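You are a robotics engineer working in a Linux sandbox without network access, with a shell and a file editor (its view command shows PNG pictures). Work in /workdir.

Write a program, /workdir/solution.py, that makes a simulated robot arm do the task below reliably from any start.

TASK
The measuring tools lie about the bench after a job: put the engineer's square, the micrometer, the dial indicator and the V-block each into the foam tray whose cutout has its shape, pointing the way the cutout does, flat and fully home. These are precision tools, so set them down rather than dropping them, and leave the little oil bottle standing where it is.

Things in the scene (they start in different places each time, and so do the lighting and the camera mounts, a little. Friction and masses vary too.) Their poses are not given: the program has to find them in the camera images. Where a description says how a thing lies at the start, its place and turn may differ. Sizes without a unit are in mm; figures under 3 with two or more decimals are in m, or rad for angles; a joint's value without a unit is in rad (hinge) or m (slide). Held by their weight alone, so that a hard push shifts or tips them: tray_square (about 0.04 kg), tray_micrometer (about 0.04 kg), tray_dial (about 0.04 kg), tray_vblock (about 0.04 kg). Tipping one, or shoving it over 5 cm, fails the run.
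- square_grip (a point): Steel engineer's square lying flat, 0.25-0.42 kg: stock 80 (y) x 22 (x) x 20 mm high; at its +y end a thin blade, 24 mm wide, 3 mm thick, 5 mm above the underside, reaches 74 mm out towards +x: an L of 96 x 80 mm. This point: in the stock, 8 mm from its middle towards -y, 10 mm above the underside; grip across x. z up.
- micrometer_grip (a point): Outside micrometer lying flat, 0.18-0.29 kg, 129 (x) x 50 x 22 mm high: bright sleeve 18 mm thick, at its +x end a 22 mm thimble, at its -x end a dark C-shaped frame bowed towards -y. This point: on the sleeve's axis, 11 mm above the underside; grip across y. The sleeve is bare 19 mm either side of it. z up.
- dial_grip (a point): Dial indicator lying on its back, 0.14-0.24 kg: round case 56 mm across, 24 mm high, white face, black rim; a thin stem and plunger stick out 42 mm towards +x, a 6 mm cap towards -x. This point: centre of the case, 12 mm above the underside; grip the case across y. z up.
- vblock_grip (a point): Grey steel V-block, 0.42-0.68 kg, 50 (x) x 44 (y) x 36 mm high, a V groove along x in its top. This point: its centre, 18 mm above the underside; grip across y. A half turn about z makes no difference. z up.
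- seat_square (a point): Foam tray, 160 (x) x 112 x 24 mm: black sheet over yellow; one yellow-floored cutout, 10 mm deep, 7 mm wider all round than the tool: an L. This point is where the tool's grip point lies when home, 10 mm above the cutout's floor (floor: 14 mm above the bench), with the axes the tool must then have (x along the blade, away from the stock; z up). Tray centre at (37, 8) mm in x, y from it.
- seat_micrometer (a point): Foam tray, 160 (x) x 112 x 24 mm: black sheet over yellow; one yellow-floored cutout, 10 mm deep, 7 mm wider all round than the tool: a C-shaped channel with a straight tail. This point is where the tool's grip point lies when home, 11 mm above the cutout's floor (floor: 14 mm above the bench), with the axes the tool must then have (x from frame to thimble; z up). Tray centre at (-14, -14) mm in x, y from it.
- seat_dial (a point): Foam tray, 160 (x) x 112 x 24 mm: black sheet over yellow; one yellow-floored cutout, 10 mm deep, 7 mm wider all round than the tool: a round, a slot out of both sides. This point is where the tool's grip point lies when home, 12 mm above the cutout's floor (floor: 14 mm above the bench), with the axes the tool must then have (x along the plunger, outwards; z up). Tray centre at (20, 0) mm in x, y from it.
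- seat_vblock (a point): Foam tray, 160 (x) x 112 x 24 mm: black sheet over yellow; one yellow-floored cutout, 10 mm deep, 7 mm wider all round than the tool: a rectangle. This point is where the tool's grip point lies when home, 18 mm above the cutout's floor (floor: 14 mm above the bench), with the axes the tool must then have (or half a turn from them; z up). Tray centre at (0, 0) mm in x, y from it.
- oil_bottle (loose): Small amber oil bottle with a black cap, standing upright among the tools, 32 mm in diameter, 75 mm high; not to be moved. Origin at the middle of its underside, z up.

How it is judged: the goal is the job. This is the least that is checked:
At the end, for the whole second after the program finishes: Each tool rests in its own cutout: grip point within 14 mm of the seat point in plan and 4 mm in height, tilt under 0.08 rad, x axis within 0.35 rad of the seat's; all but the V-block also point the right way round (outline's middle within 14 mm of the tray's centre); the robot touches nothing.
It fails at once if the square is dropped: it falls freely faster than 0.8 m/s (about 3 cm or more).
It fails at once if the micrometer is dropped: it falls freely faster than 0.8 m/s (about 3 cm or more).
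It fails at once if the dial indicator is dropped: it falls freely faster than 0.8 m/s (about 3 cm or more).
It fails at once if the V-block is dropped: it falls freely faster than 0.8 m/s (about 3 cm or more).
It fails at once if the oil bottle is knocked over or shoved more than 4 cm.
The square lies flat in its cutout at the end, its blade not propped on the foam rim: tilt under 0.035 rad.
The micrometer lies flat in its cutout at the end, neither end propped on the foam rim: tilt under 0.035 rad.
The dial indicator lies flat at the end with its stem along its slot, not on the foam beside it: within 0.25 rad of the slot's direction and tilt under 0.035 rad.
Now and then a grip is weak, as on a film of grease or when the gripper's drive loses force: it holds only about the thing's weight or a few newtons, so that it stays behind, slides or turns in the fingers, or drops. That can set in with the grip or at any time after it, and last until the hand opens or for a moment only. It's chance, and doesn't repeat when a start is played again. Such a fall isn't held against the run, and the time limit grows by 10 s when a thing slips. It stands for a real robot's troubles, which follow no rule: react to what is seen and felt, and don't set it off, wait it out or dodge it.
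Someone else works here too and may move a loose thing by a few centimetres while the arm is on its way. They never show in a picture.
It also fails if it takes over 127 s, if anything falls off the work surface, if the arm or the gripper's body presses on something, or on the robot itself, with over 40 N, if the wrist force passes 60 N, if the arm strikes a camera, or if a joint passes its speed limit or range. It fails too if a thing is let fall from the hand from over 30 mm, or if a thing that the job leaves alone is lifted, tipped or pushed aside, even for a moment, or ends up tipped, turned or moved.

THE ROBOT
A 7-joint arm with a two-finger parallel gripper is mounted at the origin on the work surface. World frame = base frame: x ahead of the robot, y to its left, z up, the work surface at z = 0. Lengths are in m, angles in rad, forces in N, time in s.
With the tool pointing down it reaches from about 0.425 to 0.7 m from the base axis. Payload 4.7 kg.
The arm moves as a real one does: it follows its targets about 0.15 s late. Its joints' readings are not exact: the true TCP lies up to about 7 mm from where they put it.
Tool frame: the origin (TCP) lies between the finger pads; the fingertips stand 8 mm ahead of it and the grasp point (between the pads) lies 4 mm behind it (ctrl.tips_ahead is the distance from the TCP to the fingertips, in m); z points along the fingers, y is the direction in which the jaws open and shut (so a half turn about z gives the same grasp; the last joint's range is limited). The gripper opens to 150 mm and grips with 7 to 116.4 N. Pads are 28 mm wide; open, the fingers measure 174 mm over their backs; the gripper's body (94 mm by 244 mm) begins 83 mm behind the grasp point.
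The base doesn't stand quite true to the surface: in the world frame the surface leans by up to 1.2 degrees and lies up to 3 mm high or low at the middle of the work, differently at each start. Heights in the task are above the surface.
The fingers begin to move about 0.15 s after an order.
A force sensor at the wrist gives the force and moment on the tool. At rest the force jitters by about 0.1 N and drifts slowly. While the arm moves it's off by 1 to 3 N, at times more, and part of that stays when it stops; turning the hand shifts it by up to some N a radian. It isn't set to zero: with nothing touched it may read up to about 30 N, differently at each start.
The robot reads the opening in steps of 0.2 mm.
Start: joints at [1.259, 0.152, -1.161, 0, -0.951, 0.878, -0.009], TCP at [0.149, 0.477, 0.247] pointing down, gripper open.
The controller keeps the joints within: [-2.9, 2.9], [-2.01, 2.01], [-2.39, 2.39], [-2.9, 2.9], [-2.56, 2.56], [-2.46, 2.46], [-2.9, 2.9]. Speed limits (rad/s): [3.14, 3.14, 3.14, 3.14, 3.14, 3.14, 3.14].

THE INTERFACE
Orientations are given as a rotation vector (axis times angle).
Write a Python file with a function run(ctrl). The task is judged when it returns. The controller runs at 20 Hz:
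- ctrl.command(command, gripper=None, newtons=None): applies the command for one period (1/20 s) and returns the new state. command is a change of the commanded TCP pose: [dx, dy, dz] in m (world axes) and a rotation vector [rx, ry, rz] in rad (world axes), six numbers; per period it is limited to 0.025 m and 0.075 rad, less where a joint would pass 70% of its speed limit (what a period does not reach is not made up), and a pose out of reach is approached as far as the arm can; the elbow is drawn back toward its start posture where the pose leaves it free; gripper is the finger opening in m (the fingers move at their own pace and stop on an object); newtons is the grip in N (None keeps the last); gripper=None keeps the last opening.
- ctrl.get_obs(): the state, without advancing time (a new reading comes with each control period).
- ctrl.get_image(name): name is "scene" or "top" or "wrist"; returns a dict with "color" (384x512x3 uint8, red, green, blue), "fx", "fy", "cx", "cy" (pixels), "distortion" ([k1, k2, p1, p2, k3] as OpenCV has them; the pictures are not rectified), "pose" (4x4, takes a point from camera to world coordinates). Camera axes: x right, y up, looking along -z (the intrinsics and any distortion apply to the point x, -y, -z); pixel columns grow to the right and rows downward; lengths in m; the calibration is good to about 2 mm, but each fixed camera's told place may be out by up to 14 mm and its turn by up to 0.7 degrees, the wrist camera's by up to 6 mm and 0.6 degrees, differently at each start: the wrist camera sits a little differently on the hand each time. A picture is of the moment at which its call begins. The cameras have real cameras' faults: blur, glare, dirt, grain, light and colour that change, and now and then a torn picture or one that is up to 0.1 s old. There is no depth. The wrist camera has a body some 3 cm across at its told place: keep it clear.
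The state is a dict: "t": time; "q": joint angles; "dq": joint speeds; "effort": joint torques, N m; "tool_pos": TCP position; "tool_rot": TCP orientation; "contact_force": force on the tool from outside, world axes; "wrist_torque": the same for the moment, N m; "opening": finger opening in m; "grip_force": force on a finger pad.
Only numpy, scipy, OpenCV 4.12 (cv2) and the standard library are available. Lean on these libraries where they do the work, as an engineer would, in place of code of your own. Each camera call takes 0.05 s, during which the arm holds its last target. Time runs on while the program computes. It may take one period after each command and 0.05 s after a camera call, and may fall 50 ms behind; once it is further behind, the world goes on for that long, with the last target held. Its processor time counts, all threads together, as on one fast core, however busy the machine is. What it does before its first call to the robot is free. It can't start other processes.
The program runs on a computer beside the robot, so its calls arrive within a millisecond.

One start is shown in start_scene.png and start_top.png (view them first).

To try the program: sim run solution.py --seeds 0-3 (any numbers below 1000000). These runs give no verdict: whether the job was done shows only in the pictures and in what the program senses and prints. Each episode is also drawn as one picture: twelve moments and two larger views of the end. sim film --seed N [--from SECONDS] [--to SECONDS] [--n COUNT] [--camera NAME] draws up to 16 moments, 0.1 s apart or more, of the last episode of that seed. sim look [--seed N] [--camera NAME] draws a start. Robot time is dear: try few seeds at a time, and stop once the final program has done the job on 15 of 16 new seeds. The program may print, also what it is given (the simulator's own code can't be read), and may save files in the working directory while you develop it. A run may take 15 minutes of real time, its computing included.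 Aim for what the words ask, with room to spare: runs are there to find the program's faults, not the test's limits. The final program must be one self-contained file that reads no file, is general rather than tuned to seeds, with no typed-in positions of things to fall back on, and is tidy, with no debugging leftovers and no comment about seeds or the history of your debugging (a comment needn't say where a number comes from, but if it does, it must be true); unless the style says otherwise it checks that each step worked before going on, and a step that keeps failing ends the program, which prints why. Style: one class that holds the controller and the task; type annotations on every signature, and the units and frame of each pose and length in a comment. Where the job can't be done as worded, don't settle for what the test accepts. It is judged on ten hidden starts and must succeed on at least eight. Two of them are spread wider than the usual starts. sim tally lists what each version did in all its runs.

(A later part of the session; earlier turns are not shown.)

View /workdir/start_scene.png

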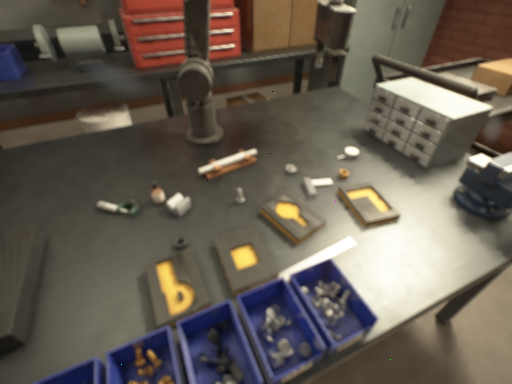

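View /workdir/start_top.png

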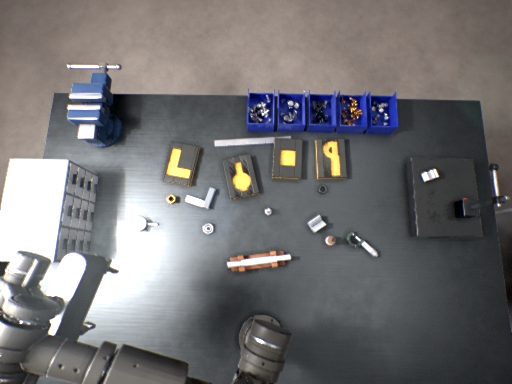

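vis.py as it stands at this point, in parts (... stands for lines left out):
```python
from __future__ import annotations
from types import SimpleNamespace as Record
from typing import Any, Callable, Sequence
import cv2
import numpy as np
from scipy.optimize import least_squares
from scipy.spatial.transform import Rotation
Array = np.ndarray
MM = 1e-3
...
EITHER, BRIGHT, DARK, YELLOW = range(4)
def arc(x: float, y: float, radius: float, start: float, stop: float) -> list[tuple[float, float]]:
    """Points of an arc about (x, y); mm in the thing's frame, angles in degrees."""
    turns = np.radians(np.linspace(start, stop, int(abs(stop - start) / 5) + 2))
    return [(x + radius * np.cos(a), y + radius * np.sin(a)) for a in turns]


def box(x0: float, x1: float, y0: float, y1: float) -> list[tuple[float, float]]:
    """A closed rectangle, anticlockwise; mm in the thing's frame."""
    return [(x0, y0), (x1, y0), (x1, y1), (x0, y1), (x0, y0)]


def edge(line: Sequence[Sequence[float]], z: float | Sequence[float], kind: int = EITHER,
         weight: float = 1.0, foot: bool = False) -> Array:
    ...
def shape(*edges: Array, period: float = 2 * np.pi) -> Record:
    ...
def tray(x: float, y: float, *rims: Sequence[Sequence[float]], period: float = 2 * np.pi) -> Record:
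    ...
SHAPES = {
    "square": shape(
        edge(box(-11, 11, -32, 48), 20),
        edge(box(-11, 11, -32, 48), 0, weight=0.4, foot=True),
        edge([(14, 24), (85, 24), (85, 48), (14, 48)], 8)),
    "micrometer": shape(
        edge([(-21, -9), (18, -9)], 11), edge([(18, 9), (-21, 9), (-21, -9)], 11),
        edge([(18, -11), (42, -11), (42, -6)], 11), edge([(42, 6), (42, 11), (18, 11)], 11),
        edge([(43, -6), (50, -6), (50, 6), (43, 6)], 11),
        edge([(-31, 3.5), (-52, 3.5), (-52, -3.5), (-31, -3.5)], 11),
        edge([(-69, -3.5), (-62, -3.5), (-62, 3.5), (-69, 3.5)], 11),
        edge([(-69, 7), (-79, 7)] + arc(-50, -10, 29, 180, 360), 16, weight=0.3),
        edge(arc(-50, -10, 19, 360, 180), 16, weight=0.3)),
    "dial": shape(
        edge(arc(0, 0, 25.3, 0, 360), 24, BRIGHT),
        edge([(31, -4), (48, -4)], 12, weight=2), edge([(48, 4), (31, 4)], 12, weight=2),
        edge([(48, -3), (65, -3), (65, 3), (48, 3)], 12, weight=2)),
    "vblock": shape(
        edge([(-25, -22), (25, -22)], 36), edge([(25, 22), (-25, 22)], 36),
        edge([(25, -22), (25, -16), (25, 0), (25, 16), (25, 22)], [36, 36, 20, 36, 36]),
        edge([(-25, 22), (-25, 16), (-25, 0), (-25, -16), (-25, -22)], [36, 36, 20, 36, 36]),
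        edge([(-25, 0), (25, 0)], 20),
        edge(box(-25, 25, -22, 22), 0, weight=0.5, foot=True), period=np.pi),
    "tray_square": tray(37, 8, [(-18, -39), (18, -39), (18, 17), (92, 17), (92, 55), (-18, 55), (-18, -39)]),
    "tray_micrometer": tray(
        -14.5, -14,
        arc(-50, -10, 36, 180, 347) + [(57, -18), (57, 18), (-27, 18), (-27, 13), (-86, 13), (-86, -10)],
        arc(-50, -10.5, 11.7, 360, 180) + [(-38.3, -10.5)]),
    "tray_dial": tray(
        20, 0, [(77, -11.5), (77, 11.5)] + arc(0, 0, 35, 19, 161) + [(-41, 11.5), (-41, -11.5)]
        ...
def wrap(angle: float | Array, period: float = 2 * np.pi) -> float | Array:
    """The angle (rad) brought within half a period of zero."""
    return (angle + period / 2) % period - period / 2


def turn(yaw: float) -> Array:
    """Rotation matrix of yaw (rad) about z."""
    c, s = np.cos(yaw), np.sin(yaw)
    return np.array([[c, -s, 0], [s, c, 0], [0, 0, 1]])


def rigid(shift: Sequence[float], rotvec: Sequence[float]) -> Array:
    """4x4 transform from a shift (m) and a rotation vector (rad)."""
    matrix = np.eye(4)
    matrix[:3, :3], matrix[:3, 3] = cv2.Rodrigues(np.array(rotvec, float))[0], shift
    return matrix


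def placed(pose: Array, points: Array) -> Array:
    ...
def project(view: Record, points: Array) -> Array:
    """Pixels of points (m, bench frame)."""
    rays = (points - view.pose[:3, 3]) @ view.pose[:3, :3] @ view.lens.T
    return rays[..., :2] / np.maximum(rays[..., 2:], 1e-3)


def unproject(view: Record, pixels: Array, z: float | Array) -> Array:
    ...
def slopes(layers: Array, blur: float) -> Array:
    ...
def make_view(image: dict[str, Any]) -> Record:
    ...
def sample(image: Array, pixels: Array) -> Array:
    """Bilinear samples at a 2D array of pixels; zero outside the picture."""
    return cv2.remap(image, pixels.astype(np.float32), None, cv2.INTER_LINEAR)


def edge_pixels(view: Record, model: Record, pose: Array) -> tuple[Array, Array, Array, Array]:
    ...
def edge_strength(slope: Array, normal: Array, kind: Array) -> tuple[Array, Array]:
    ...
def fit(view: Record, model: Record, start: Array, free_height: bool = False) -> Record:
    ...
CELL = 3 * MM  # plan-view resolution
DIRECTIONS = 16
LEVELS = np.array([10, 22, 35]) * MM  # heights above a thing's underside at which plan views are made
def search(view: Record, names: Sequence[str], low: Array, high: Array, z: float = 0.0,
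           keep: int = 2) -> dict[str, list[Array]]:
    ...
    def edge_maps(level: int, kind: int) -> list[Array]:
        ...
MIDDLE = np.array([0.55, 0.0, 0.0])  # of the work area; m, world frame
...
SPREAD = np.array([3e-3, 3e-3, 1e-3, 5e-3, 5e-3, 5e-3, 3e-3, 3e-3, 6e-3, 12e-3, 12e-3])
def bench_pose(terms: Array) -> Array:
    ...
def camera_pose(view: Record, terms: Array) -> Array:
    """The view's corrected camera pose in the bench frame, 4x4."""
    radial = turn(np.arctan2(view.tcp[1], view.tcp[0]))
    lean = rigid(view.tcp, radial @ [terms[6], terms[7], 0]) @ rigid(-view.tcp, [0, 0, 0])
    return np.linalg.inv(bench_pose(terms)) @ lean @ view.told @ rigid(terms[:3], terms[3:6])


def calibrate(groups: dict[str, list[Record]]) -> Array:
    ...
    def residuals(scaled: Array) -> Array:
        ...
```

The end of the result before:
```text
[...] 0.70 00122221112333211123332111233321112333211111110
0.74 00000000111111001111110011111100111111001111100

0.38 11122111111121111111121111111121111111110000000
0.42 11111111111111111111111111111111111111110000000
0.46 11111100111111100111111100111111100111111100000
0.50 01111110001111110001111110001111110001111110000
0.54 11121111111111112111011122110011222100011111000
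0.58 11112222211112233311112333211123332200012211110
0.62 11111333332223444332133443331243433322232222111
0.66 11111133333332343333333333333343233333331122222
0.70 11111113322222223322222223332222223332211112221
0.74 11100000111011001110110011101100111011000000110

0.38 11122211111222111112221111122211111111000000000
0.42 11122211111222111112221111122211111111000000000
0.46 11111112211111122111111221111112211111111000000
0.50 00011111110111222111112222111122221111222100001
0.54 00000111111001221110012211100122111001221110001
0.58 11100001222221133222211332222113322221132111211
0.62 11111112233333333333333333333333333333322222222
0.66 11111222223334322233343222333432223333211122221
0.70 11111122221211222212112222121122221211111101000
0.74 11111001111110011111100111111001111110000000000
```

```bash
cd /workdir; cat > solution.py <<'E'
"""Put the square, the micrometer, the dial indicator and the V-block into their foam trays.

The wrist camera surveys the bench, and edge models of the tools and cutouts are
fitted to its pictures. Things seen from several places calibrate the camera's
mount and the bench's lean. Heights are then found by touch, and each tool is
looked at again in its tray.

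Units are m, rad, N and s unless a comment says mm. The bench frame is the world
frame tilted and raised so that z = 0 is the bench top. A thing's pose is
[x, y, z, yaw] in the bench frame: its grip point (a tray's seat point) in plan,
the height of its underside, and the heading of its x axis. A hand pose is
[x, y, z, yaw] in the bench frame too, with z the height of the fingertips and
yaw not wrapped, so that it tells which way round the last joint is.
"""
from __future__ import annotations

from types import SimpleNamespace as Record
from typing import Any, Sequence

import cv2
import numpy as np
from scipy.optimize import approx_fprime, least_squares
from scipy.spatial.transform import Rotation

Array = np.ndarray
Line = Sequence[Sequence[float]]
MM = 1e-3

# ---------------------------------------------------------------- shapes

# How an edge shows: any step in brightness, brighter inside, or yellower inside.
EITHER, BRIGHT, YELLOW = range(3)


def arc(x: float, y: float, radius: float, start: float, stop: float) -> list[tuple[float, float]]:
    """Points of an arc about (x, y); mm in the thing's frame, angles in degrees."""
    turns = np.radians(np.linspace(start, stop, int(abs(stop - start) / 5) + 2))
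    return [(x + radius * np.cos(a), y + radius * np.sin(a)) for a in turns]


def box(x0: float, x1: float, y0: float, y1: float) -> list[tuple[float, float]]:
    """A closed rectangle, anticlockwise; mm in the thing's frame."""
    return [(x0, y0), (x1, y0), (x1, y1), (x0, y1), (x0, y0)]


def edge(line: Line, z: float | Sequence[float], kind: int = EITHER, weight: float = 1.0,
         foot: bool = False) -> Array:
    """Samples of a polyline at height z (mm in the thing's frame); the inside is on its left.

    A row is [point (m), unit tangent, kind, weight, foot]. A foot edge is the
    bottom of a wall, and shows only when that wall faces the camera.
    """
    corners = np.c_[np.array(line, float), np.broadcast_to(z, len(line))]
    run = np.r_[0, np.cumsum(np.linalg.norm(np.diff(corners, axis=0), axis=1))]
    count = round(run[-1] / 3)
    along = (np.arange(count) + 0.5) * run[-1] / count
    piece = np.searchsorted(run, along) - 1
    tangent = np.diff(corners, axis=0)[piece] / np.diff(run)[piece, None]
    point = corners[piece] + tangent * (along - run[piece])[:, None]
    return np.c_[point * MM, tangent, np.tile([kind, weight, foot], (count, 1))]


def shape(*edges: Array, period: float = 2 * np.pi) -> Record:
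    """A thing's edge model (m, its own frame); it looks the same after a turn of period (rad)."""
    rows = np.vstack(edges)
    return Record(point=rows[:, :3], tangent=rows[:, 3:6], kind=rows[:, 6].astype(int), weight=rows[:, 7],
                  foot=rows[:, 8] > 0, period=period, middle=np.average(rows[:, :3], 0, rows[:, 7]))


def tray(x: float, y: float, *rims: Line, period: float = 2 * np.pi) -> Record:
    """The model of a tray with its centre at (x, y) and these cutout rims; mm from the seat point."""
    return shape(*(edge(rim, 23, YELLOW) for rim in rims),
                 edge(box(x - 80, x + 80, y - 56, y + 56), 24, weight=0.1), period=period)


SHAPES = {
    "square": shape(
        edge(box(-11, 11, -32, 48), 20),
        edge(box(-11, 11, -32, 48), 0, weight=0.4, foot=True),
        edge([(14, 24), (85, 24), (85, 48), (14, 48)], 8)),
    "micrometer": shape(
        edge([(18, 9), (-21, 9), (-21, -9), (18, -9)], 11),
        edge([(18, -11), (42, -11), (42, -6)], 11), edge([(42, 6), (42, 11), (18, 11)], 11),
        edge([(43, -6), (50, -6), (50, 6), (43, 6)], 11),
        edge([(-31, 3.5), (-52, 3.5), (-52, -3.5), (-31, -3.5)], 11),
        edge([(-69, -3.5), (-62, -3.5), (-62, 3.5), (-69, 3.5)], 11),
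        edge([(-69, 7), (-79, 7)] + arc(-50, -10, 29, 180, 360), 16, weight=0.3),
        edge(arc(-50, -10, 19, 360, 180), 16, weight=0.3)),
    "dial": shape(
        edge(arc(0, 0, 25.1, 0, 360), 24, BRIGHT),
        edge([(31, -4), (48, -4)], 12, weight=2), edge([(48, 4), (31, 4)], 12, weight=2),
        edge([(48, -3), (65, -3), (65, 3), (48, 3)], 12, weight=2)),
    "vblock": shape(
        edge([(-25, -22), (25, -22), (25, -16), (25, 0), (25, 16), (25, 22)], [36, 36, 36, 20, 36, 36]),
        edge([(25, 22), (-25, 22), (-25, 16), (-25, 0), (-25, -16), (-25, -22)], [36, 36, 36, 20, 36, 36]),
        edge([(-25, 0), (25, 0)], 20),
        edge(box(-25, 25, -22, 22), 0, weight=0.5, foot=True), period=np.pi),
    "tray_square": tray(37, 8, [(-18, -39), (18, -39), (18, 17), (92, 17), (92, 55), (-18, 55), (-18, -39)]),
    "tray_micrometer": tray(
        -14.5, -14,
        arc(-50, -10, 36, 180, 347) + [(57, -18), (57, 18), (-27, 18), (-27, 13), (-86, 13), (-86, -10)],
        arc(-50, -10.5, 11.7, 360, 180) + [(-38.3, -10.5)]),
    "tray_dial": tray(
        20, 0,
        [(77, -11.5), (77, 11.5)] + arc(0, 0, 35, 19, 161) + [(-41, 11.5), (-41, -11.5)]
        + arc(0, 0, 35, 199, 341) + [(77, -11.5)]),
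    "tray_vblock": tray(0, 0, box(-32, 32, -29, 29), period=np.pi),
}

# How each tool is held, in m and rad in its own frame. spot: between the pads, in plan. heading: of
# the hand's x axis. tips: the fingertips' height above the underside; the fingers are too thick for
# the cutouts, so they stay level with the foam or above it. round: the jaws do not square the tool up.
TOOLS = {
    "square": Record(spot=[0, 0.005, 0], heading=np.pi / 2, width=0.022, height=0.020, tips=0.0115, round=False),
    "micrometer": Record(spot=[-0.002, 0, 0], heading=0.0, width=0.018, height=0.022, tips=0.0095, round=False),
    "dial": Record(spot=[0, 0, 0], heading=0.0, width=0.056, height=0.024, tips=0.012, round=True),
    "vblock": Record(spot=[0, 0, 0], heading=0.0, width=0.044, height=0.036, tips=0.013, round=False),
}
FLOOR, FOAM = 0.014, 0.024  # a cutout's floor and a tray's top; m above the bench

# ---------------------------------------------------------------- geometry


def wrap(angle: float | Array, period: float = 2 * np.pi) -> float | Array:
    """The angle (rad) brought within half a period of zero."""
    return (angle + period / 2) % period - period / 2


def turn(yaw: float) -> Array:
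    """Rotation matrix of yaw (rad) about z."""
    c, s = np.cos(yaw), np.sin(yaw)
    return np.array([[c, -s, 0], [s, c, 0], [0, 0, 1]])


def rigid(shift: Sequence[float], rotvec: Sequence[float] = (0, 0, 0)) -> Array:
    """4x4 transform from a shift (m) and a rotation vector (rad)."""
    matrix = np.eye(4)
    matrix[:3, :3], matrix[:3, 3] = cv2.Rodrigues(np.array(rotvec, float))[0], shift
    return matrix


def placed(pose: Array, points: Array | Sequence[float]) -> Array:
    """Points (m, a thing's own frame) in the bench frame, for the thing's pose."""
    return np.asarray(points) @ turn(pose[3]).T + pose[:3]


def project(view: Record, points: Array) -> Array:
    """Pixels of points (m, bench frame)."""
    rays = (points - view.pose[:3, 3]) @ view.pose[:3, :3] @ view.lens.T
    return rays[..., :2] / np.maximum(rays[..., 2:], 1e-3)


def unproject(view: Record, pixels: Array, z: float) -> Array:
    """Where the pixels' rays pass the height z; m, bench frame."""
    rays = np.c_[pixels, np.ones(len(pixels))] @ np.linalg.inv(view.lens).T @ view.pose[:3, :3].T
    return view.pose[:3, 3] + rays * ((z - view.pose[2, 3]) / rays[:, 2])[:, None]


# ---------------------------------------------------------------- vision

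CELL = 3 * MM  # size of a plan view's cells
DIRECTIONS = 16  # edge directions told apart in a plan view
LEVELS = np.array([10, 22, 35]) * MM  # heights of the plan views above a thing's underside
SURE, LIKELY = 0.78, 0.62  # match scores


def slopes(layers: Array, blur: float) -> Array:
    """Gradients [grey x, grey y, yellow x, yellow y] after a blur (px)."""
    smooth = cv2.GaussianBlur(layers, (0, 0), blur)
    dx, dy = (cv2.Scharr(smooth, cv2.CV_32F, i, 1 - i, scale=1 / 32) for i in (1, 0))
    return np.dstack([dx[..., 0], dy[..., 0], dx[..., 1], dy[..., 1]])


def make_view(image: dict[str, Any], tcp: Array) -> Record:
    """A picture taken with the TCP at tcp (m, world frame), undistorted and split into grey and yellowness.

    told is the camera's pose as given (4x4, world frame, OpenCV's axes). The caller sets pose, the
    corrected one (4x4, bench frame), and clear, the mask of the pixels that the hand leaves free.
    """
    lens = np.array([[image["fx"], 0, image["cx"]], [0, image["fy"], image["cy"]], [0, 0, 1]])
    size = image["color"].shape[1::-1]
    maps = cv2.initUndistortRectifyMap(lens, np.asarray(image["distortion"]), None, lens, size, cv2.CV_32FC1)
    color = cv2.remap(image["color"], *maps, cv2.INTER_LINEAR, borderMode=cv2.BORDER_REPLICATE).astype(np.float32)
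    red, green, blue = cv2.split(cv2.GaussianBlur(color, (0, 0), 0.7))
    yellow = 250 * ((red + green) / 2 - blue) / (red + green + blue + 60)
    # Yellow is darkened so that steel stands out against a cutout's floor as it does against the bench.
    grey = cv2.transform(color, np.full((1, 3), 1 / 3)) - 2.5 * np.maximum(yellow - 14, 0)
    layers = np.dstack([grey, yellow])
    return Record(lens=lens, layers=layers, slope=slopes(layers, 0.8), tcp=tcp,
                  told=image["pose"] @ np.diag([1.0, -1, -1, 1]), pose=None, clear=None)


def hand_mask(top: int) -> Array:
    """1 where the wrist camera sees past the hand, given the row (px) at which the hand's bracket begins."""
    clear = np.zeros((384, 512), np.float32)
    clear[2:top + 80, 2:-2] = 1
    clear[top - 6:, 222:390] = 0
    clear[top + 25:, 180:400] = 0
    return clear


def bracket_row(views: Sequence[Record]) -> int:
    """The row (px) at which the hand's bracket begins: the first edge that all the pictures share."""
    shared = np.median([np.abs(view.slope[140:220, 275:335, 1].mean(1)) for view in views], 0)
    return 140 + int(np.argmax(shared > 0.4 * shared.max()))


def sample(image: Array, pixels: Array) -> Array:
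    """Bilinear samples at a 2D array of pixels; zero outside the picture."""
    return cv2.remap(image, pixels.astype(np.float32), None, cv2.INTER_LINEAR)


def edge_pixels(view: Record, model: Record, pose: Array) -> tuple[Array, Array, Array, Array]:
    """Each edge sample's pixel, its inward normal in the picture, its weight, and that weight if in sight."""
    points, tangent = placed(pose, model.point), model.tangent @ turn(pose[3]).T
    pixels = project(view, points)
    step = project(view, points + MM * tangent) - pixels
    normal = np.c_[step[:, 1], -step[:, 0]] / (np.linalg.norm(step, axis=1, keepdims=True) + 1e-9)
    eye = view.pose[:3, 3] - points
    facing = eye[:, 0] * tangent[:, 1] - eye[:, 1] * tangent[:, 0] > 0.08 * eye[:, 2]
    weight = model.weight * (facing | ~model.foot)
    return pixels, normal, weight, weight * (sample(view.clear, pixels[None])[0] > 0.99)


def edge_strength(view: Record, kind: Array, pixels: Array, normal: Array, offsets: Array) -> tuple[Array, Array]:
    """The gradient across and along each edge, at offsets (px) along its normal."""
    slope = sample(view.slope, pixels[:, None] + offsets[:, None] * normal[:, None])
    gradient = np.where((kind == YELLOW)[:, None, None], slope[..., 2:], slope[..., :2])
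    across = gradient[..., 0] * normal[:, :1] + gradient[..., 1] * normal[:, 1:]
    along = gradient[..., 1] * normal[:, :1] - gradient[..., 0] * normal[:, 1:]
    return np.where((kind == EITHER)[:, None], np.abs(across), np.maximum(across, 0)), np.abs(along)


def fit(view: Record, name: str, start: Array, free_height: bool = False) -> Record:
    """A sighting: the thing's pose (bench frame), pulled from start onto the picture's edges.

    seen is the share of the outline that is in sight, score the share of that which lies on an edge.
    """
    model, pose = SHAPES[name], np.array(start, float)
    stiffness = np.diag([1e4, 1e4, 1e4 if free_height else 1e14, 10])
    for reach in (9, 7, 5, 4, 3, 2, 2):  # px
        pixels, normal, _, weight = edge_pixels(view, model, pose)
        if not weight.any():
            break
        offsets = np.arange(-reach, reach + 0.25, 0.5)
        across, along = edge_strength(view, model.kind, pixels, normal, offsets)
        strength = np.maximum(across - along, 0)[:, 1:-1]
        peak = (across[:, 1:-1] >= across[:, :-2]) & (across[:, 1:-1] > across[:, 2:])
        merit = peak * strength / (strength + 8) * np.exp(-0.7 * (offsets[1:-1] / reach) ** 2)
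        rows, best = np.arange(len(pixels)), merit.argmax(1)
        left, top, right = (across[rows, best + i] for i in range(3))
        miss = offsets[best + 1] + 0.25 * np.clip((right - left) / (np.abs(2 * top - left - right) + 1e-6), -1, 1)
        weight = weight * merit[rows, best]
        jacobian = np.stack([((project(view, placed(pose + step, model.point)) - pixels) * normal).sum(1) / 1e-4
                             for step in 1e-4 * np.eye(4)], 1)
        change = np.zeros(4)
        for _ in range(3):
            pull = jacobian.T * weight / (1 + ((miss - jacobian @ change) / (0.35 * reach)) ** 2)
            change = np.linalg.solve(pull @ jacobian + stiffness, pull @ miss)
        pose += change
    pixels, normal, whole, weight = edge_pixels(view, model, pose)
    across, along = edge_strength(view, model.kind, pixels, normal, np.array([-2.5, -0.7, 0, 0.7, 2.5]))
    match = ((across ** 2 - along ** 2) / (across ** 2 + along ** 2 + 3.0 ** 2))[:, 1:4].max(1).clip(0)
    match *= (across[:, 1:4].max(1) / (across[:, [0, 4]].max(1) + 1e-6)).clip(0, 1) ** 2
    score, seen = weight @ match / (weight.sum() + 1e-9), weight.sum() / whole.sum()
    return Record(view=view, pose=pose, score=score, seen=seen, merit=score * min(1.0, 0.2 + seen))


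def direction_maps(view: Record, corner: Array, size: tuple[int, int], z: float, kind: int) -> list[Array]:
    """For each direction, how well a plan view shows such an edge near each of its cells.

    The plan view has size cells from corner, at the height z (m, bench frame).
    """
    grid = [[CELL, 0, corner[0]], [0, CELL, corner[1]], [0, 0, z], [0, 0, 1]]
    warp = view.lens @ np.linalg.inv(view.pose)[:3] @ grid
    layer = cv2.GaussianBlur(np.ascontiguousarray(view.layers[..., int(kind == YELLOW)]), (0, 0), 1.2)
    plan, clear = (cv2.warpPerspective(image, warp, size, flags=cv2.INTER_LINEAR | cv2.WARP_INVERSE_MAP)
                   for image in (layer, view.clear))
    dx, dy = (cv2.Scharr(plan, cv2.CV_32F, i, 1 - i, scale=1 / 32) for i in (1, 0))
    steepness = cv2.magnitude(dx, dy)
    gain = (cv2.erode(clear, None) > 0.99) / (steepness + 0.7 * cv2.blur(steepness, (9, 9)) + 4) * 100
    repeats = 2 if kind == EITHER else 1
    maps = []
    for angle in np.arange(DIRECTIONS // repeats) * 2 * np.pi / DIRECTIONS:
        c, s = float(np.cos(angle)), float(np.sin(angle))
        across = np.abs(c * dx + s * dy) if kind == EITHER else c * dx + s * dy
        maps.append(cv2.dilate(np.maximum((across - np.abs(c * dy - s * dx)) * gain, 0).astype(np.uint16), None))
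    return maps * repeats


def search(view: Record, names: Sequence[str], z: float = 0.0, keep: int = 2) -> dict[str, list[Array]]:
    """The likeliest rough poses (bench frame) in the picture of the named things, lying at the height z (m).

    Slides each outline, at every turn, over plan views of the picture's edges.
    """
    pad, count = 32, 40  # cells round the picture's field; samples of an outline
    field = unproject(view, np.array([[15, 15], [496, 15], [15, 255], [496, 255]]), z + LEVELS[1])[:, :2]
    low = field.min(0)
    cols, rows = np.ceil((field.max(0) - low) / CELL).astype(int).tolist()
    maps, result = {}, {}
    for name in names:
        model = SHAPES[name]
        share = np.cumsum(model.weight * ~model.foot * (model.weight > 0.2))
        picked = np.searchsorted(share, (np.arange(count) + 0.5) / count * share[-1])
        keys = [(LEVELS[np.abs(LEVELS - model.point[i, 2]).argmin()], model.kind[i]) for i in picked]
        for level, kind in set(keys) - set(maps):
            maps[level, kind] = direction_maps(view, low - pad * CELL, (cols + 2 * pad, rows + 2 * pad),
                                               z + level, kind)
        inward = np.arctan2(model.tangent[picked, 0], -model.tangent[picked, 1])
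        yaws = np.arange(0, model.period - 1e-6, np.pi / 18)
        totals = np.zeros((len(yaws), rows, cols), np.uint16)
        for total, yaw in zip(totals, yaws):
            cells = np.rint((model.point[picked] - model.middle) @ turn(yaw).T / CELL).astype(int) + pad
            bins = np.rint((inward + yaw) * DIRECTIONS / (2 * np.pi)).astype(int) % DIRECTIONS
            for key, index, (i, j, _) in zip(keys, bins.tolist(), cells.tolist()):
                total += maps[key][index][j:j + rows, i:i + cols]
        result[name] = []
        for _ in range(keep):
            k, j, i = np.unravel_index(totals.argmax(), totals.shape)
            origin = low + CELL * np.array([i, j]) - (turn(yaws[k]) @ model.middle)[:2]
            result[name].append(np.array([*origin, z, yaws[k]]))
            totals[np.abs(wrap(yaws - yaws[k], model.period)) < 0.5, max(j - 5, 0):j + 6, max(i - 5, 0):i + 6] = 0
    return result


def best_of(sightings: Sequence[Record]) -> Record:
    """The sighting that matches best over most of its outline."""
    return max(sightings, key=lambda sighting: sighting.merit)


# ---------------------------------------------------------------- calibration

MIDDLE = np.array([0.55, 0.0, 0.0])  # of the arm's work area; m, world frame
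# Standard deviations of the calibration terms: the camera's shift (m) and turn (rad) in its own frame,
# the hand's lean about the radial and tangential axes (rad), the bench's height (m) and lean about x, y (rad).
SPREAD = np.array([3e-3, 3e-3, 1e-3, 5e-3, 5e-3, 5e-3, 3e-3, 3e-3, 6e-3, 12e-3, 9e-3])


def bench_pose(terms: Array) -> Array:
    """The bench frame in the world frame, 4x4."""
    return rigid(MIDDLE + [0, 0, terms[8]], [terms[9], terms[10], 0]) @ rigid(-MIDDLE)


def camera_pose(view: Record, terms: Array) -> Array:
    """The view's corrected camera pose in the bench frame, 4x4."""
    radial = turn(np.arctan2(view.tcp[1], view.tcp[0]))
    lean = rigid(view.tcp, radial @ [terms[6], terms[7], 0]) @ rigid(-view.tcp)
    return np.linalg.inv(bench_pose(terms)) @ lean @ view.told @ rigid(terms[:3], terms[3:6])


def corrected(name: str, sighting: Record, terms: Array) -> Array:
    """The pose (bench frame) that a sighting stands for under other calibration terms."""
    middle, view = SHAPES[name].middle, sighting.view
    cross = placed(sighting.pose, middle + 0.04 * np.array([[0, 0, 0], [1, 0, 0], [0, 1, 0], [-1, 0, 0], [0, -1, 0]]))
    spots = unproject(Record(lens=view.lens, pose=camera_pose(view, terms)), project(view, cross), cross[0, 2])
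    along, across = spots[1] - spots[3], spots[2] - spots[4]
    yaw = np.arctan2(along[1] - across[0], along[0] + across[1])
    return np.r_[spots[0] - turn(yaw) @ middle, yaw]


def calibrate(groups: dict[str, list[Record]]) -> Array:
    """The calibration terms under which all the sightings of each thing agree on its place."""

    def disagreement(scaled: Array) -> Array:
        errors = []
        for name, sightings in groups.items():
            poses = [corrected(name, sighting, scaled * SPREAD) for sighting in sightings]
            marks = np.array([[*placed(pose, SHAPES[name].middle)[:2],
                               wrap(pose[3] - poses[0][3], SHAPES[name].period)] for pose in poses])
            errors.append((marks - np.median(marks, 0)) / [0.6 * MM, 0.6 * MM, 0.01])
        return np.concatenate(errors).ravel()

    zero = np.zeros(len(SPREAD))
    offset, slope = disagreement(zero), approx_fprime(zero, disagreement, 1e-3)
    # Each thing's true place and turn are three more unknowns.
    owner = np.concatenate([[k] * len(sightings) for k, sightings in enumerate(groups.values())])
    places = np.kron(np.eye(len(groups))[owner], np.eye(3))
    system = np.block([[slope, places], [np.eye(len(zero)), np.zeros((len(zero), places.shape[1]))]])
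    solved = least_squares(lambda x: system @ x + np.r_[offset, zero], np.zeros(system.shape[1]),
                           lambda x: system.copy(), loss="soft_l1", max_nfev=40)
    return solved.x[:len(zero)] * SPREAD


# ---------------------------------------------------------------- the arm and the task

PERIOD = 0.05  # of the controller; s
WRIST_LIMIT = 2.85  # how far the last joint is turned either way; rad
REACH = (0.34, 0.745)  # of the TCP from the base axis at working heights; m
TRAVEL = 0.105  # fingertip height at which a held tool clears the oil bottle; m above the bench
LOOK = 0.13  # fingertip height for a close look; m above the bench
AHEAD, ASIDE = (-0.085, -0.012), (-0.045, 0.095)  # bench spots that the camera sees well; m from the hand, its heading's axes
GRIP, LIGHT_GRIP = 40.0, 7.0  # N
# Survey stops: radius (m), bearing (rad), fingertip height (m) in the bench frame, and the last joint (rad).
SURVEY = ([(0.57, bearing, 0.28, 0.0) for bearing in (0.8, 0.4, 0.0, -0.4, -0.8)]
          + [(0.44, bearing, 0.27, -0.9) for bearing in (-1.0, -0.65, -0.3, 0.05, 0.4, 0.75)])
SECOND_SURVEY = [(radius, -bearing - 0.1, z - 0.03, 0.4 - wrist) for radius, bearing, z, wrist in SURVEY[::-1]]


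def wrist_angle(hand: Array) -> float:
    """The last joint's angle (rad) at a hand pose (bench frame)."""
    return np.arctan2(hand[1], hand[0]) + np.pi - hand[3]


def hand_at(point: Array, z: float, yaw: float) -> Array:
    """The hand pose (bench frame) over point at the height z (m), as near to yaw (rad) as the last joint allows."""
    ahead = np.arctan2(point[1], point[0]) + np.pi
    return np.array([point[0], point[1], z, ahead - np.clip(wrap(ahead - yaw), -WRIST_LIMIT, WRIST_LIMIT)])


def at_height(hand: Array, z: float) -> Array:
    """The same hand pose with the fingertips at z (m, bench frame)."""
    return np.array([hand[0], hand[1], z, hand[3]])


class ToolTidier:
    """Holds the controller and does the job."""

    def __init__(self, ctrl: Any) -> None:
        self.ctrl = ctrl
        self.obs = ctrl.get_obs()
        self.terms = np.zeros(len(SPREAD))  # the calibration; see SPREAD
        self.clear = hand_mask(150)
        self.touches: list[Array] = []  # [x, y, z] at which the fingertips met the bench top; m, bench frame
        self.poses: dict[str, Array] = {}  # of the things as last seen; bench frame
        self.opening, self.newtons = 0.0, GRIP  # the gripper's orders; m, N
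        self.held: str | None = None
        self.wait(6)
        self.target = self.measured()  # the commanded TCP pose, as measured() gives it

    def say(self, text: str) -> None:
        """Print a line of progress."""
        print(f"{self.ctrl.get_obs()['t']:6.1f} s  {text}")

    # ------------------------------------------------------------ motion

    def measured(self) -> Array:
        """The TCP's pose in the world frame: [radius, bearing, z, yaw, lean about x, lean about y]; m, rad."""
        x, y, z = self.obs["tool_pos"]
        axes = Rotation.from_rotvec(self.obs["tool_rot"]).as_matrix()
        bearing = np.arctan2(y, x)
        expected = bearing + np.pi - self.obs["q"][6]
        yaw = expected + wrap(np.arctan2(axes[1, 0], axes[0, 0]) - expected)
        return np.array([np.hypot(x, y), bearing, z, yaw, axes[1, 2], -axes[0, 2]])

    def height_error(self, point: Array) -> float:
        """How far (m) above z = 0 the fingertips will meet the bench at a point (m, bench frame), going by the touches."""
        if not self.touches:
            return 0.0
        spots = np.array([touch[:2] for touch in self.touches] + [point[:2]]) - MIDDLE[:2]
        covariance = (5 * MM) ** 2 + 0.008 ** 2 * spots @ spots.T + (0.7 * MM) ** 2 * np.eye(len(spots))
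        return covariance[-1, :-1] @ np.linalg.solve(covariance[:-1, :-1], [touch[2] for touch in self.touches])

    def to_world(self, hand: Array) -> Array:
        """A hand pose (bench frame) as a TCP pose square to the bench, as measured() gives it (world frame)."""
        height = hand[2] + self.height_error(hand) + self.ctrl.tips_ahead
        x, y, z, _ = bench_pose(self.terms) @ [hand[0], hand[1], height, 1]
        return np.array([np.hypot(x, y), np.arctan2(y, x), z, hand[3], self.terms[9], self.terms[10]])

    def hand(self) -> Array:
        """The measured hand pose, bench frame."""
        x, y, z, _ = np.linalg.solve(bench_pose(self.terms), np.r_[self.obs["tool_pos"], 1])
        return np.array([x, y, z - self.ctrl.tips_ahead - self.height_error(np.array([x, y])), self.measured()[3]])

    def step(self, target: Array) -> None:
        """Command a TCP pose (world frame, as measured() gives it) for one period."""
        poses = (self.target, target)
        before, after = (np.array([p[0] * np.cos(p[1]), p[0] * np.sin(p[1]), p[2]]) for p in poses)
        old, new = (Rotation.from_rotvec([p[4], p[5], 0]) * Rotation.from_rotvec([0, 0, p[3]]) for p in poses)
        self.obs = self.ctrl.command(np.r_[after - before, (new * old.inv()).as_rotvec()], self.opening, self.newtons)
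        self.target = target

    def wait(self, periods: int) -> None:
        """Hold the commanded pose."""
        for _ in range(periods):
            self.obs = self.ctrl.command(np.zeros(6), self.opening, self.newtons)

    def settle(self) -> None:
        """Wait until the arm is still."""
        still = 0
        for _ in range(14):
            before = self.measured()
            self.wait(1)
            change = np.abs(self.measured() - before)[:4] / [0.4 * MM, 0.8e-3, 0.4 * MM, 2e-3]
            still = still + 1 if change.max() < 1 else 0
            if still == 2:
                return

    def lost(self) -> bool:
        """Whether the tool that should be in the hand has left it."""
        return self.held is not None and self.obs["opening"] < TOOLS[self.held].width - 6 * MM

    def move(self, hand: Array, speed: float = 0.45, ramp: float = 0.5, settle: bool = True) -> bool:
        """Go to a hand pose (bench frame) at speed (m/s), easing in and out over ramp (s).

        Stops short and returns False if the hand bumps into something or loses its tool.
        """
        for _ in range(3):
            start, goal = self.target, self.to_world(hand)
            way = goal - start
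            length = np.linalg.norm([way[0], way[1] * max(start[0], goal[0]), way[2]])
            seconds = max(length / speed, abs(way[3]) / 1.4, abs(way[3] - way[1]) / 1.8, PERIOD)
            pace = np.convolve(np.ones(int(np.ceil(seconds / PERIOD))), np.hanning(round(ramp / PERIOD) + 1)[1:-1])
            force = self.obs["contact_force"][2]
            for share in np.cumsum(pace) / pace.sum():
                self.step(start + share * way)
                if self.lost() or (way[2] < 0 and self.obs["contact_force"][2] - force > 12):
                    if not self.lost():
                        self.step(self.measured())
                    self.settle()
                    return False
            if not settle:
                return True
            self.settle()
            # What the controller cuts from a command is not made up, so the sum of the commands can drift.
            if np.all(np.abs(self.measured() - goal)[:4] < [4 * MM, 0.01, 4 * MM, 0.02]):
                return True
            self.target = self.measured()
        raise RuntimeError(f"the arm cannot reach the hand pose {np.round(hand, 3)}")

    def rise(self, z: float = TRAVEL) -> bool:
        """Go straight up until the fingertips are at least at z (m, bench frame)."""
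        hand = self.hand()
        if hand[2] > z - 0.01:
            return True
        return self.move(at_height(hand, z), 0.15 if self.held else 0.3, 0.6 if self.held else 0.35, settle=False)

    def feel_down(self, lowest: float, speed: float, newtons: float = 4.0) -> bool:
        """Lower the hand at speed (m/s) until something pushes back, but not below lowest (m, bench frame)."""
        forces = [self.obs["contact_force"][2]]
        while self.hand()[2] > lowest and not self.lost():
            self.step(self.target - [0, 0, speed * PERIOD, 0, 0, 0])
            forces.append(self.obs["contact_force"][2])
            if forces[-1] - np.median(forces[-16:]) > newtons or forces[-1] - forces[0] > newtons + 6:
                self.step(np.r_[self.target[:2], self.measured()[2] - 0.3 * MM, self.target[3:]])
                self.wait(2)
                return True
        return False

    def set_jaws(self, opening: float, newtons: float = GRIP) -> None:
        """Order an opening (m) and wait until the fingers stop."""
        self.opening, self.newtons = opening, newtons
        self.wait(4)
        for _ in range(20):
            before = self.obs["opening"]
            self.wait(1)
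            if abs(self.obs["opening"] - before) < 0.3 * MM:
                return

    # ------------------------------------------------------------ looking

    def snap(self) -> Record:
        """A wrist view: the median of three pictures, which rids it of a torn or stale one."""
        images = [self.ctrl.get_image("wrist") for _ in range(3)]
        a, b, c = (image["color"] for image in images)
        color = np.maximum(np.minimum(a, b), np.minimum(np.maximum(a, b), c))
        self.obs = self.ctrl.get_obs()
        view = make_view({**images[1], "color": color}, self.obs["tool_pos"])
        view.pose, view.clear = camera_pose(view, self.terms), self.clear
        return view

    def sweep(self, stops: Sequence[tuple[float, float, float, float]]) -> list[Record]:
        """A view from each survey stop."""
        views = []
        for radius, bearing, z, wrist in stops:
            self.move(np.array([radius * np.cos(bearing), radius * np.sin(bearing), z, bearing + np.pi - wrist]),
                      ramp=0.4)
            views.append(self.snap())
        return views

    def survey(self) -> None:
        """Find all the tools and trays, and calibrate the camera and the bench on them."""
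        views: list[Record] = []
        best: dict[str, Record] = {}
        for stops in (SURVEY, SECOND_SURVEY):
            fresh = self.sweep(stops)
            views += fresh
            self.clear = hand_mask(bracket_row(views))
            for view in fresh[1::2] + fresh[::2]:
                view.clear = self.clear
                wanted = [name for name in SHAPES if name not in best or best[name].merit < SURE]
                for name, starts in search(view, wanted).items():
                    best[name] = best_of([fit(view, name, start) for start in starts] + [best[name]] * (name in best)
                                         if name in best else [fit(view, name, start) for start in starts])
            missing = [name for name in SHAPES if best[name].merit < 0.68]
            if not missing:
                break
        if any(best[name].merit < LIKELY for name in missing):
            raise RuntimeError(f"cannot find {', '.join(missing)}")
        groups = {}
        for name, first in best.items():
            others = [fit(view, name, first.pose) for view in views if view is not first.view]
            groups[name] = [first] + [s for s in others if s.score > max(LIKELY, first.score - 0.2) and s.seen > 0.6]
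        self.terms = calibrate(groups)
        self.poses = {name: corrected(name, sighting, self.terms) for name, sighting in best.items()}
        self.say("found everything: " + ", ".join(f"{name} {best[name].merit:.2f}" for name in best))

    def aim(self, point: Array, yaw: float, z: float, window: tuple[float, float]) -> Array:
        """A hand pose (bench frame) at the height z (m), with its yaw near yaw (rad), that has point in the window."""
        for change in sorted(np.arange(-3.0, 3.01, 0.15), key=abs):
            spot = point - turn(yaw + change) @ [*window, 0]
            hand = np.array([spot[0], spot[1], z, yaw + change])
            if REACH[0] < np.hypot(*hand[:2]) < REACH[1] - 0.35 * max(z - LOOK, 0) and abs(wrist_angle(hand)) < WRIST_LIMIT:
                return hand
        raise RuntimeError(f"cannot aim the camera at {np.round(point, 3)}")

    def near_tray(self, point: Array) -> bool:
        """Whether a tool with its middle at point (m, bench frame) could rest on a tray."""
        for name in TOOLS:
            outline = placed(self.poses["tray_" + name], SHAPES["tray_" + name].point)[:, :2].astype(np.float32)
            if cv2.pointPolygonTest(cv2.convexHull(outline), point[:2].tolist(), True) > -0.06:
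                return True
        return False

    def spot_tool(self, view: Record, name: str) -> Record:
        """The best sighting of a tool in a view, be it where it was or elsewhere, on the bench or on a tray."""
        best = fit(view, name, self.poses[name], free_height=True)
        for z in (0.0, FLOOR, FOAM):
            if best.merit < SURE + 0.04:
                best = best_of([best] + [fit(view, name, start, free_height=True)
                                         for start in search(view, [name], z, keep=3)[name]])
        if not -0.012 < best.pose[2] < 0.05:
            best.merit = 0.0
        return best

    def look_at_tool(self, name: str, yaw: float) -> Record | None:
        """A close sighting of a tool, with the hand's yaw near yaw (rad), following it if it has moved."""
        self.opening = TOOLS[name].width + 0.01
        self.rise()
        for z, window in ((LOOK, AHEAD), (0.22, ASIDE), (LOOK, AHEAD), (0.25, AHEAD), (LOOK, ASIDE)):
            self.move(self.aim(placed(self.poses[name], SHAPES[name].middle), yaw, z, window))
            sighting = self.spot_tool(self.snap(), name)
            self.say(f"{name}: seen at {np.round(sighting.pose, 4)}, match {sighting.score:.2f} over {sighting.seen:.2f}")
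            if sighting.merit > LIKELY:
                self.poses[name] = sighting.pose
                if z == LOOK and sighting.seen > 0.7:
                    return sighting
        return None

    def find_tool(self, name: str, yaw: float) -> Record:
        """A close sighting of a tool, searching the whole bench if it is not near where it was."""
        sighting = self.look_at_tool(name, yaw)
        if sighting is None:
            self.say(f"{name}: not where it was, searching the bench")
            self.poses[name] = best_of([self.spot_tool(view, name) for view in self.sweep(SURVEY)]).pose
            sighting = self.look_at_tool(name, self.plan_grasp(name)[0][3])
        if sighting is None:
            raise RuntimeError(f"cannot find the {name}")
        return sighting

    def spot_tray(self, view: Record, name: str) -> bool:
        """Update the pose of a tool's tray from a view; False if it does not show there."""
        key = "tray_" + name
        best = fit(view, key, self.poses[key])
        if best.score < LIKELY:
            best = best_of([best] + [fit(view, key, start) for start in search(view, [key])[key]])
        self.say(f"{key}: off by {np.round((best.pose - self.poses[key]) * 1e3, 1)}, match {best.score:.2f} over {best.seen:.2f}")
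        if best.score < LIKELY or best.seen < 0.5:
            return False
        self.poses[key] = best.pose
        return True

    def is_home(self, name: str, sighting: Record) -> bool:
        """Whether a sighting shows the tool inside its cutout and down on its floor."""
        model, pose = SHAPES[name], sighting.pose.copy()
        if np.linalg.norm(pose[:2] - self.poses["tray_" + name][:2]) > 0.03:
            return False
        self.spot_tray(sighting.view, name)
        seat = self.poses["tray_" + name]
        pose[3] = seat[3] + wrap(pose[3] - seat[3], model.period)
        shifts = (placed(pose, model.point) - placed(seat, model.point)) @ turn(seat[3])
        off, high = np.abs(shifts[:, :2]).max(), pose[2] - FLOOR
        self.say(f"{name}: up to {off / MM:.1f} mm off its seat, {high / MM:.1f} mm above the floor; {np.round(shifts[:, :2].mean(0) * 1e3, 1)} {pose[3] - seat[3]:.3f}")
        return off < 6 * MM or (off < 8 * MM and high < 3 * MM)

    # ------------------------------------------------------------ handling

    def plan_grasp(self, name: str) -> tuple[Array, float]:
        """The hand pose (bench frame) to pick a tool with, and the hand's yaw (rad) from the tool's x axis once it is held."""
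        tool, pose, seat = TOOLS[name], self.poses[name], self.poses["tray_" + name]
        options = []
        for heading in tool.heading + np.add.outer([0, np.pi], [0, 0.4, -0.4] if tool.round else [0]).ravel():
            pick = hand_at(placed(pose, tool.spot), TRAVEL, pose[3] + heading)
            place = self.plan_place(name, heading, pick[3])
            skew = abs(wrap(pick[3] - pose[3] - heading))
            misfit = abs(wrap(place[3] - seat[3] - heading, SHAPES[name].period))
            turning = abs(pick[3] - self.target[3]) + abs(place[3] - pick[3])
            options.append((turning + 60 * skew + 1000 * misfit + 2 * abs(np.sin(heading - tool.heading)), heading, pick))
        _, heading, pick = min(options, key=lambda option: option[0])
        return pick, pick[3] - pose[3] if tool.round else heading

    def plan_place(self, name: str, heading: float, yaw: float) -> Array:
        """The hand pose (bench frame) over a tool's seat, for a hand that is heading (rad) from its x axis and comes from yaw."""
        seat, period = self.poses["tray_" + name], SHAPES[name].period
        options = []
        for flip in np.arange(0, 2 * np.pi - 1e-6, period):
            hand = hand_at(placed(seat + [0, 0, 0, flip], TOOLS[name].spot), TRAVEL, seat[3] + flip + heading)
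            options.append((abs(hand[3] - yaw) + 1000 * abs(wrap(hand[3] - seat[3] - flip - heading)), hand))
        return min(options, key=lambda option: option[0])[1]

    def pick(self, name: str) -> Record | None:
        """Grip a tool and lift it; returns its heading (rad) and the fingertips' height above its underside (m)."""
        tool, pose = TOOLS[name], self.poses[name]
        hand, heading = self.plan_grasp(name)
        skew = 0.0 if tool.round else abs(np.sin(hand[3] - pose[3] - heading))
        self.opening = tool.width + 0.01 + 0.03 * skew
        raised = pose[2] > 8 * MM and self.near_tray(placed(pose, SHAPES[name].middle))
        base = pose[2] if raised else 0.0  # the tool's underside; m, bench frame
        self.move(at_height(hand, TRAVEL - 0.01), ramp=0.4, settle=False)
        margin = 4 * MM if self.touches else 9 * MM
        if not (self.move(at_height(hand, base + tool.height + margin), 0.2, 0.45) and self.feel_down(-0.015, 0.02)):
            self.say(f"{name}: did not get the fingers down beside it")
            return None
        ground = self.hand()[2]
        self.say(f"{name}: touch at {ground * 1e3:.1f}, base {base * 1e3:.1f}, off {np.round((self.hand() - hand)[[0, 1, 3]] * 1e3, 1)}")
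        if ground < margin + 2 * MM:
            self.touches.append(np.r_[hand[:2], ground + self.height_error(hand)])
            ground = self.hand()[2]
            base = max(base, ground) if raised else ground
        elif raised:
            base = min((ground, ground - (FOAM - FLOOR)), key=lambda z: abs(z - base))
        if ground > base + tool.height - 6 * MM:
            self.say(f"{name}: the fingers came down on something {ground / MM:.0f} mm high")
            return None
        self.move(at_height(hand, max(base + tool.tips, ground + 0.5 * MM)), 0.1, 0.25)
        self.set_jaws(0.0)
        tips = self.hand()[2] - base
        self.say(f"{name}: tips {tips * 1e3:.1f}, opening {self.obs['opening'] * 1e3:.1f}, grip {self.obs['grip_force']:.0f}")
        if abs(self.obs["opening"] - tool.width) > 3 * MM:
            self.say(f"{name}: the jaws stopped at {self.obs['opening'] / MM:.0f} mm, so it is not gripped as planned")
            self.set_jaws(max(self.obs["opening"], tool.width) + 0.008)
            return None
        self.held = name
        return Record(heading=heading, tips=tips)

    def place(self, name: str, grasp: Record) -> bool:
        """Carry the held tool to its tray, set it down and let go; False if it leaves the hand on the way."""
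        key, tool = "tray_" + name, TOOLS[name]
        if not self.rise():
            return False
        for z in (TRAVEL, 0.2):
            yaw = self.plan_place(name, grasp.heading, self.target[3])[3]
            if not self.move(self.aim(placed(self.poses[key], SHAPES[key].middle), yaw, z, ASIDE), 0.3, 0.6):
                return False
            view = self.snap()
            outline = project(view, placed(self.held_pose(name, grasp), SHAPES[name].point))
            view.clear = view.clear.copy()
            hull = cv2.convexHull(np.rint(outline).astype(np.int32))
            cv2.polylines(cv2.fillConvexPoly(view.clear, hull, 0), [hull], True, 0, 24)
            if self.spot_tray(view, name):
                break
        hand = self.plan_place(name, grasp.heading, self.target[3])
        seated = FLOOR + grasp.tips  # the fingertips' height with the tool home; m, bench frame
        if not self.move(hand, 0.25, 0.5, settle=False):
            return False
        if self.move(at_height(hand, seated + FOAM - FLOOR + 5 * MM), 0.15, 0.5):
            self.feel_down(seated - 0.008, 0.014, 5.0)
        self.say(f"{name}: contact {(self.hand()[2] - seated) * 1e3:.1f}, off {np.round((self.hand() - hand)[[0, 1, 3]] * 1e3, 1)}, opening {self.obs['opening'] * 1e3:.1f}")
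        if self.hand()[2] > seated + 3.5 * MM and not self.lost():
            # It touched early, so it may have turned in the fingers: a light grip lets it swing flat.
            self.set_jaws(0.0, LIGHT_GRIP)
            self.feel_down(seated, 0.014, 10.0)
        if self.lost():
            return False
        self.poses[name] = self.held_pose(name, grasp)
        self.held = None
        self.set_jaws(tool.width + 0.007)
        return True

    def held_pose(self, name: str, grasp: Record) -> Array:
        """The pose (bench frame) of the tool in the hand, if it has not slipped."""
        hand = self.hand()
        yaw = hand[3] - grasp.heading
        return np.r_[hand[:3] - turn(yaw) @ TOOLS[name].spot - [0, 0, grasp.tips], yaw]

    def put_away(self, name: str) -> None:
        """Move a tool to its tray, again and again if need be, until it is seen to be home."""
        yaw = self.plan_grasp(name)[0][3]
        for _ in range(6):
            if self.is_home(name, self.find_tool(name, yaw)):
                return
            grasp = self.pick(name)
            if grasp is not None and not self.place(name, grasp):
                self.say(f"{name}: slipped from the fingers")
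                self.poses[name] = at_height(self.held_pose(name, grasp), 0.0)
                self.held = None
            yaw = self.target[3]
        raise RuntimeError(f"the {name} is not home after six tries")

    def do_job(self) -> None:
        """Put all the tools away, the nearest first, and end with the hand clear of everything."""
        try:
            self.survey()
            left = set(TOOLS)
            while left:
                name = min(left, key=lambda tool: np.linalg.norm(self.poses[tool][:2] - self.hand()[:2]))
                self.put_away(name)
                left.remove(name)
            self.say("all four tools are home")
        except RuntimeError as reason:
            self.say(f"stopping: {reason}")


def run(ctrl: Any) -> None:
    """Do the job with the robot behind ctrl."""
    ToolTidier(ctrl).do_job()
E
cat > tail.py <<'E'

import pickle, os
_mv=make_view; _REC=[]; _LOG=[]
def make_view(image,tcp):
    _REC.append((image,tcp)); return _mv(image,tcp)
class _C:
    def __init__(s,c): s.c=c; s.tips_ahead=c.tips_ahead; s.get_obs=c.get_obs; s.get_image=c.get_image
    def command(s,*a):
        o=s.c.command(*a); _LOG.append((o,a)); return o
def run(ctrl):
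    np.set_printoptions(suppress=True)
    key='%06d'%(abs(ctrl.get_image('top')['pose'][:3,3].sum())*1e9%1e6); print('key',key)
    T=ToolTidier(_C(ctrl))
    try: T.do_job()
    finally:
        pickle.dump((_REC,_LOG,T.terms,T.poses),open(f'data/r_{key}.pkl','wb'))
    print('terms',np.round(T.terms*1e3,1),'touch',np.round(np.array(T.touches)*1e3,1).tolist())
E
cat > go.sh <<'E'
cat solution.py tail.py > devrun.py; sim run devrun.py --seeds $1
E
bash go.sh 1
```

```text
seed 1: ran (94.35 s, 1.5 s of it while the program computed)
  peaks (forces smoothed over 0.04 s; joint_speed as a share of its limit): {'wrist_N': 22.57, 'joint_speed': 0.57}
  printed:
    key 199524
      16.1 s  found everything: square 0.84, micrometer 0.82, dial 0.96, vblock 0.95, tray_square 0.77, tray_micrometer 0.80, tray_dial 0.78, tray_vblock 0.78
      17.9 s  dial: seen at [ 0.3889  0.196  -0.0074  0.5812], match 0.98 over 1.00
      21.5 s  dial: touch at -1.9, base 0.0, off [ 3.9 -0.7 -3.5]
      22.6 s  dial: tips 12.4, opening 55.1, grip 40
      26.5 s  tray_dial: off by [-0.7  0.3 -0.  -4.2], match 0.76 over 0.75
      30.0 s  dial: contact -1.3, off [ 3.5 -1.3 -3.3], opening 55.1
      32.1 s  dial: seen at [ 0.5043 -0.398   0.0058 -0.1128], match 0.97 over 1.00
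      32.1 s  tray_dial: off by [ 0.4 -1.1 -0.   4.4], match 0.70 over 0.89
      32.1 s  dial: up to 1.1 mm off its seat, -8.2 mm above the floor; [ 1.1 -0.5] -0.002
      33.6 s  micrometer: seen at [ 0.4297 -0.2424 -0.0018  2.3103], match 0.79 over 1.00
      37.0 s  micrometer: touch at -0.2, base 0.0, off [ 3.6 -0.9 -3.8]
      38.1 s  micrometer: tips 9.9, opening 16.7, grip 40
      41.1 s  tray_micrometer: off by [-0.4  1.1 -0.  -7.3], match 0.77 over 0.80
      44.5 s  micrometer: contact -0.6, off [ 3.6 -0.8 -2.8], opening 16.7
      46.5 s  micrometer: seen at [ 0.5921 -0.0972  0.0195  3.3714], match 0.87 over 0.95
      46.5 s  tray_micrometer: off by [ 0.3 -0.2 -0.   9.1], match 0.82 over 0.86
      46.5 s  micrometer: up to 1.5 mm off its seat, 5.5 mm above the floor; [-0.6  1. ] -0.009
      48.2 s  vblock: seen at [ 0.4524 -0.0629 -0.0016  2.1673], match 0.97 over 1.00
      52.0 s  vblock: touch at 0.2, base 0.0, off [ 3.8 -0.9 -4.8]
      53.1 s  vblock: tips 13.4, opening 43.9, grip 40
      56.9 s  tray_vblock: off by [ 0.7  0.  -0.  -2.5], match 0.62 over 0.83
      58.1 s  tray_vblock: off by [ 1.2  0.1 -0.  -5. ], match 0.66 over 0.95
      61.6 s  vblock: contact -1.2, off [ 3.4 -0.7 -3.6], opening 43.9
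      64.0 s  vblock: seen at [0.6299 0.2358 0.0151 2.9559], match 0.83 over 1.00
      64.0 s  tray_vblock: off by [-0.7 -0.7 -0.   0.7], match 0.77 over 0.92
      64.0 s  vblock: up to 1.5 mm off its seat, 1.1 mm above the floor; [-1.4  0.1] 0.002
      65.7 s  square: seen at [ 0.4336  0.3921 -0.0015 -2.8145], match 0.96 over 1.00
      68.9 s  square: touch at -1.0, base 0.0, off [ 3.7 -0.5 -2.4]
      70.1 s  square: tips 11.9, opening 21.7, grip 40
      70.9 s  square: slipped from the fingers
      72.4 s  square: seen at [ 0.4345  0.3923 -0.0015 -2.8142], match 0.96 over 1.00
      75.6 s  square: touch at -0.3, base 0.0, off [ 3.5 -0.6 -3.3]
      76.8 s  square: tips 11.9, opening 21.7, grip 40
      77.6 s  square: slipped from the fingers
      79.1 s  square: seen at [ 0.4354  0.3924 -0.0017 -2.8151], match 0.96 over 1.00
      82.3 s  square: touch at -0.2, base 0.0, off [ 3.5 -0.6 -3.1]
      83.5 s  square: tips 11.9, opening 21.7, grip 40
      87.7 s  tray_square: off by [ 0.5 -0.6 -0.   3.2], match 0.66 over 0.66
      91.0 s  square: contact 0.1, off [ 3.6 -0.7 -6.9], opening 21.7
      93.0 s  square: seen at [ 0.5034  0.0823  0.0138 -0.1121], match 0.97 over 1.00
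      93.0 s  tray_square: off by [-0.1  0.7 -0.  -7. ], match 0.76 over 1.00
      93.0 s  square: up to 4.5 mm off its seat, -0.2 mm above the floor; [ 4.4 -2.6] 0.003
      93.0 s  all four tools are home
    terms [ 4.8  0.3 -0.1  6.7  0.4  1.7  1.6 -1.4 -2.7 -0.2 18.2] touch [[388.9, 196.0, -1.9], [431.0, -243.9, -1.7], [452.4, -62.9, -1.6], [435.2, 387.4, -2.8], [436.1, 387.6, -2.8], [437.0, 387.7, -2.8]]
seed 1 drawn, picture: /workdir/pics/film_13_1.png
1 run
```

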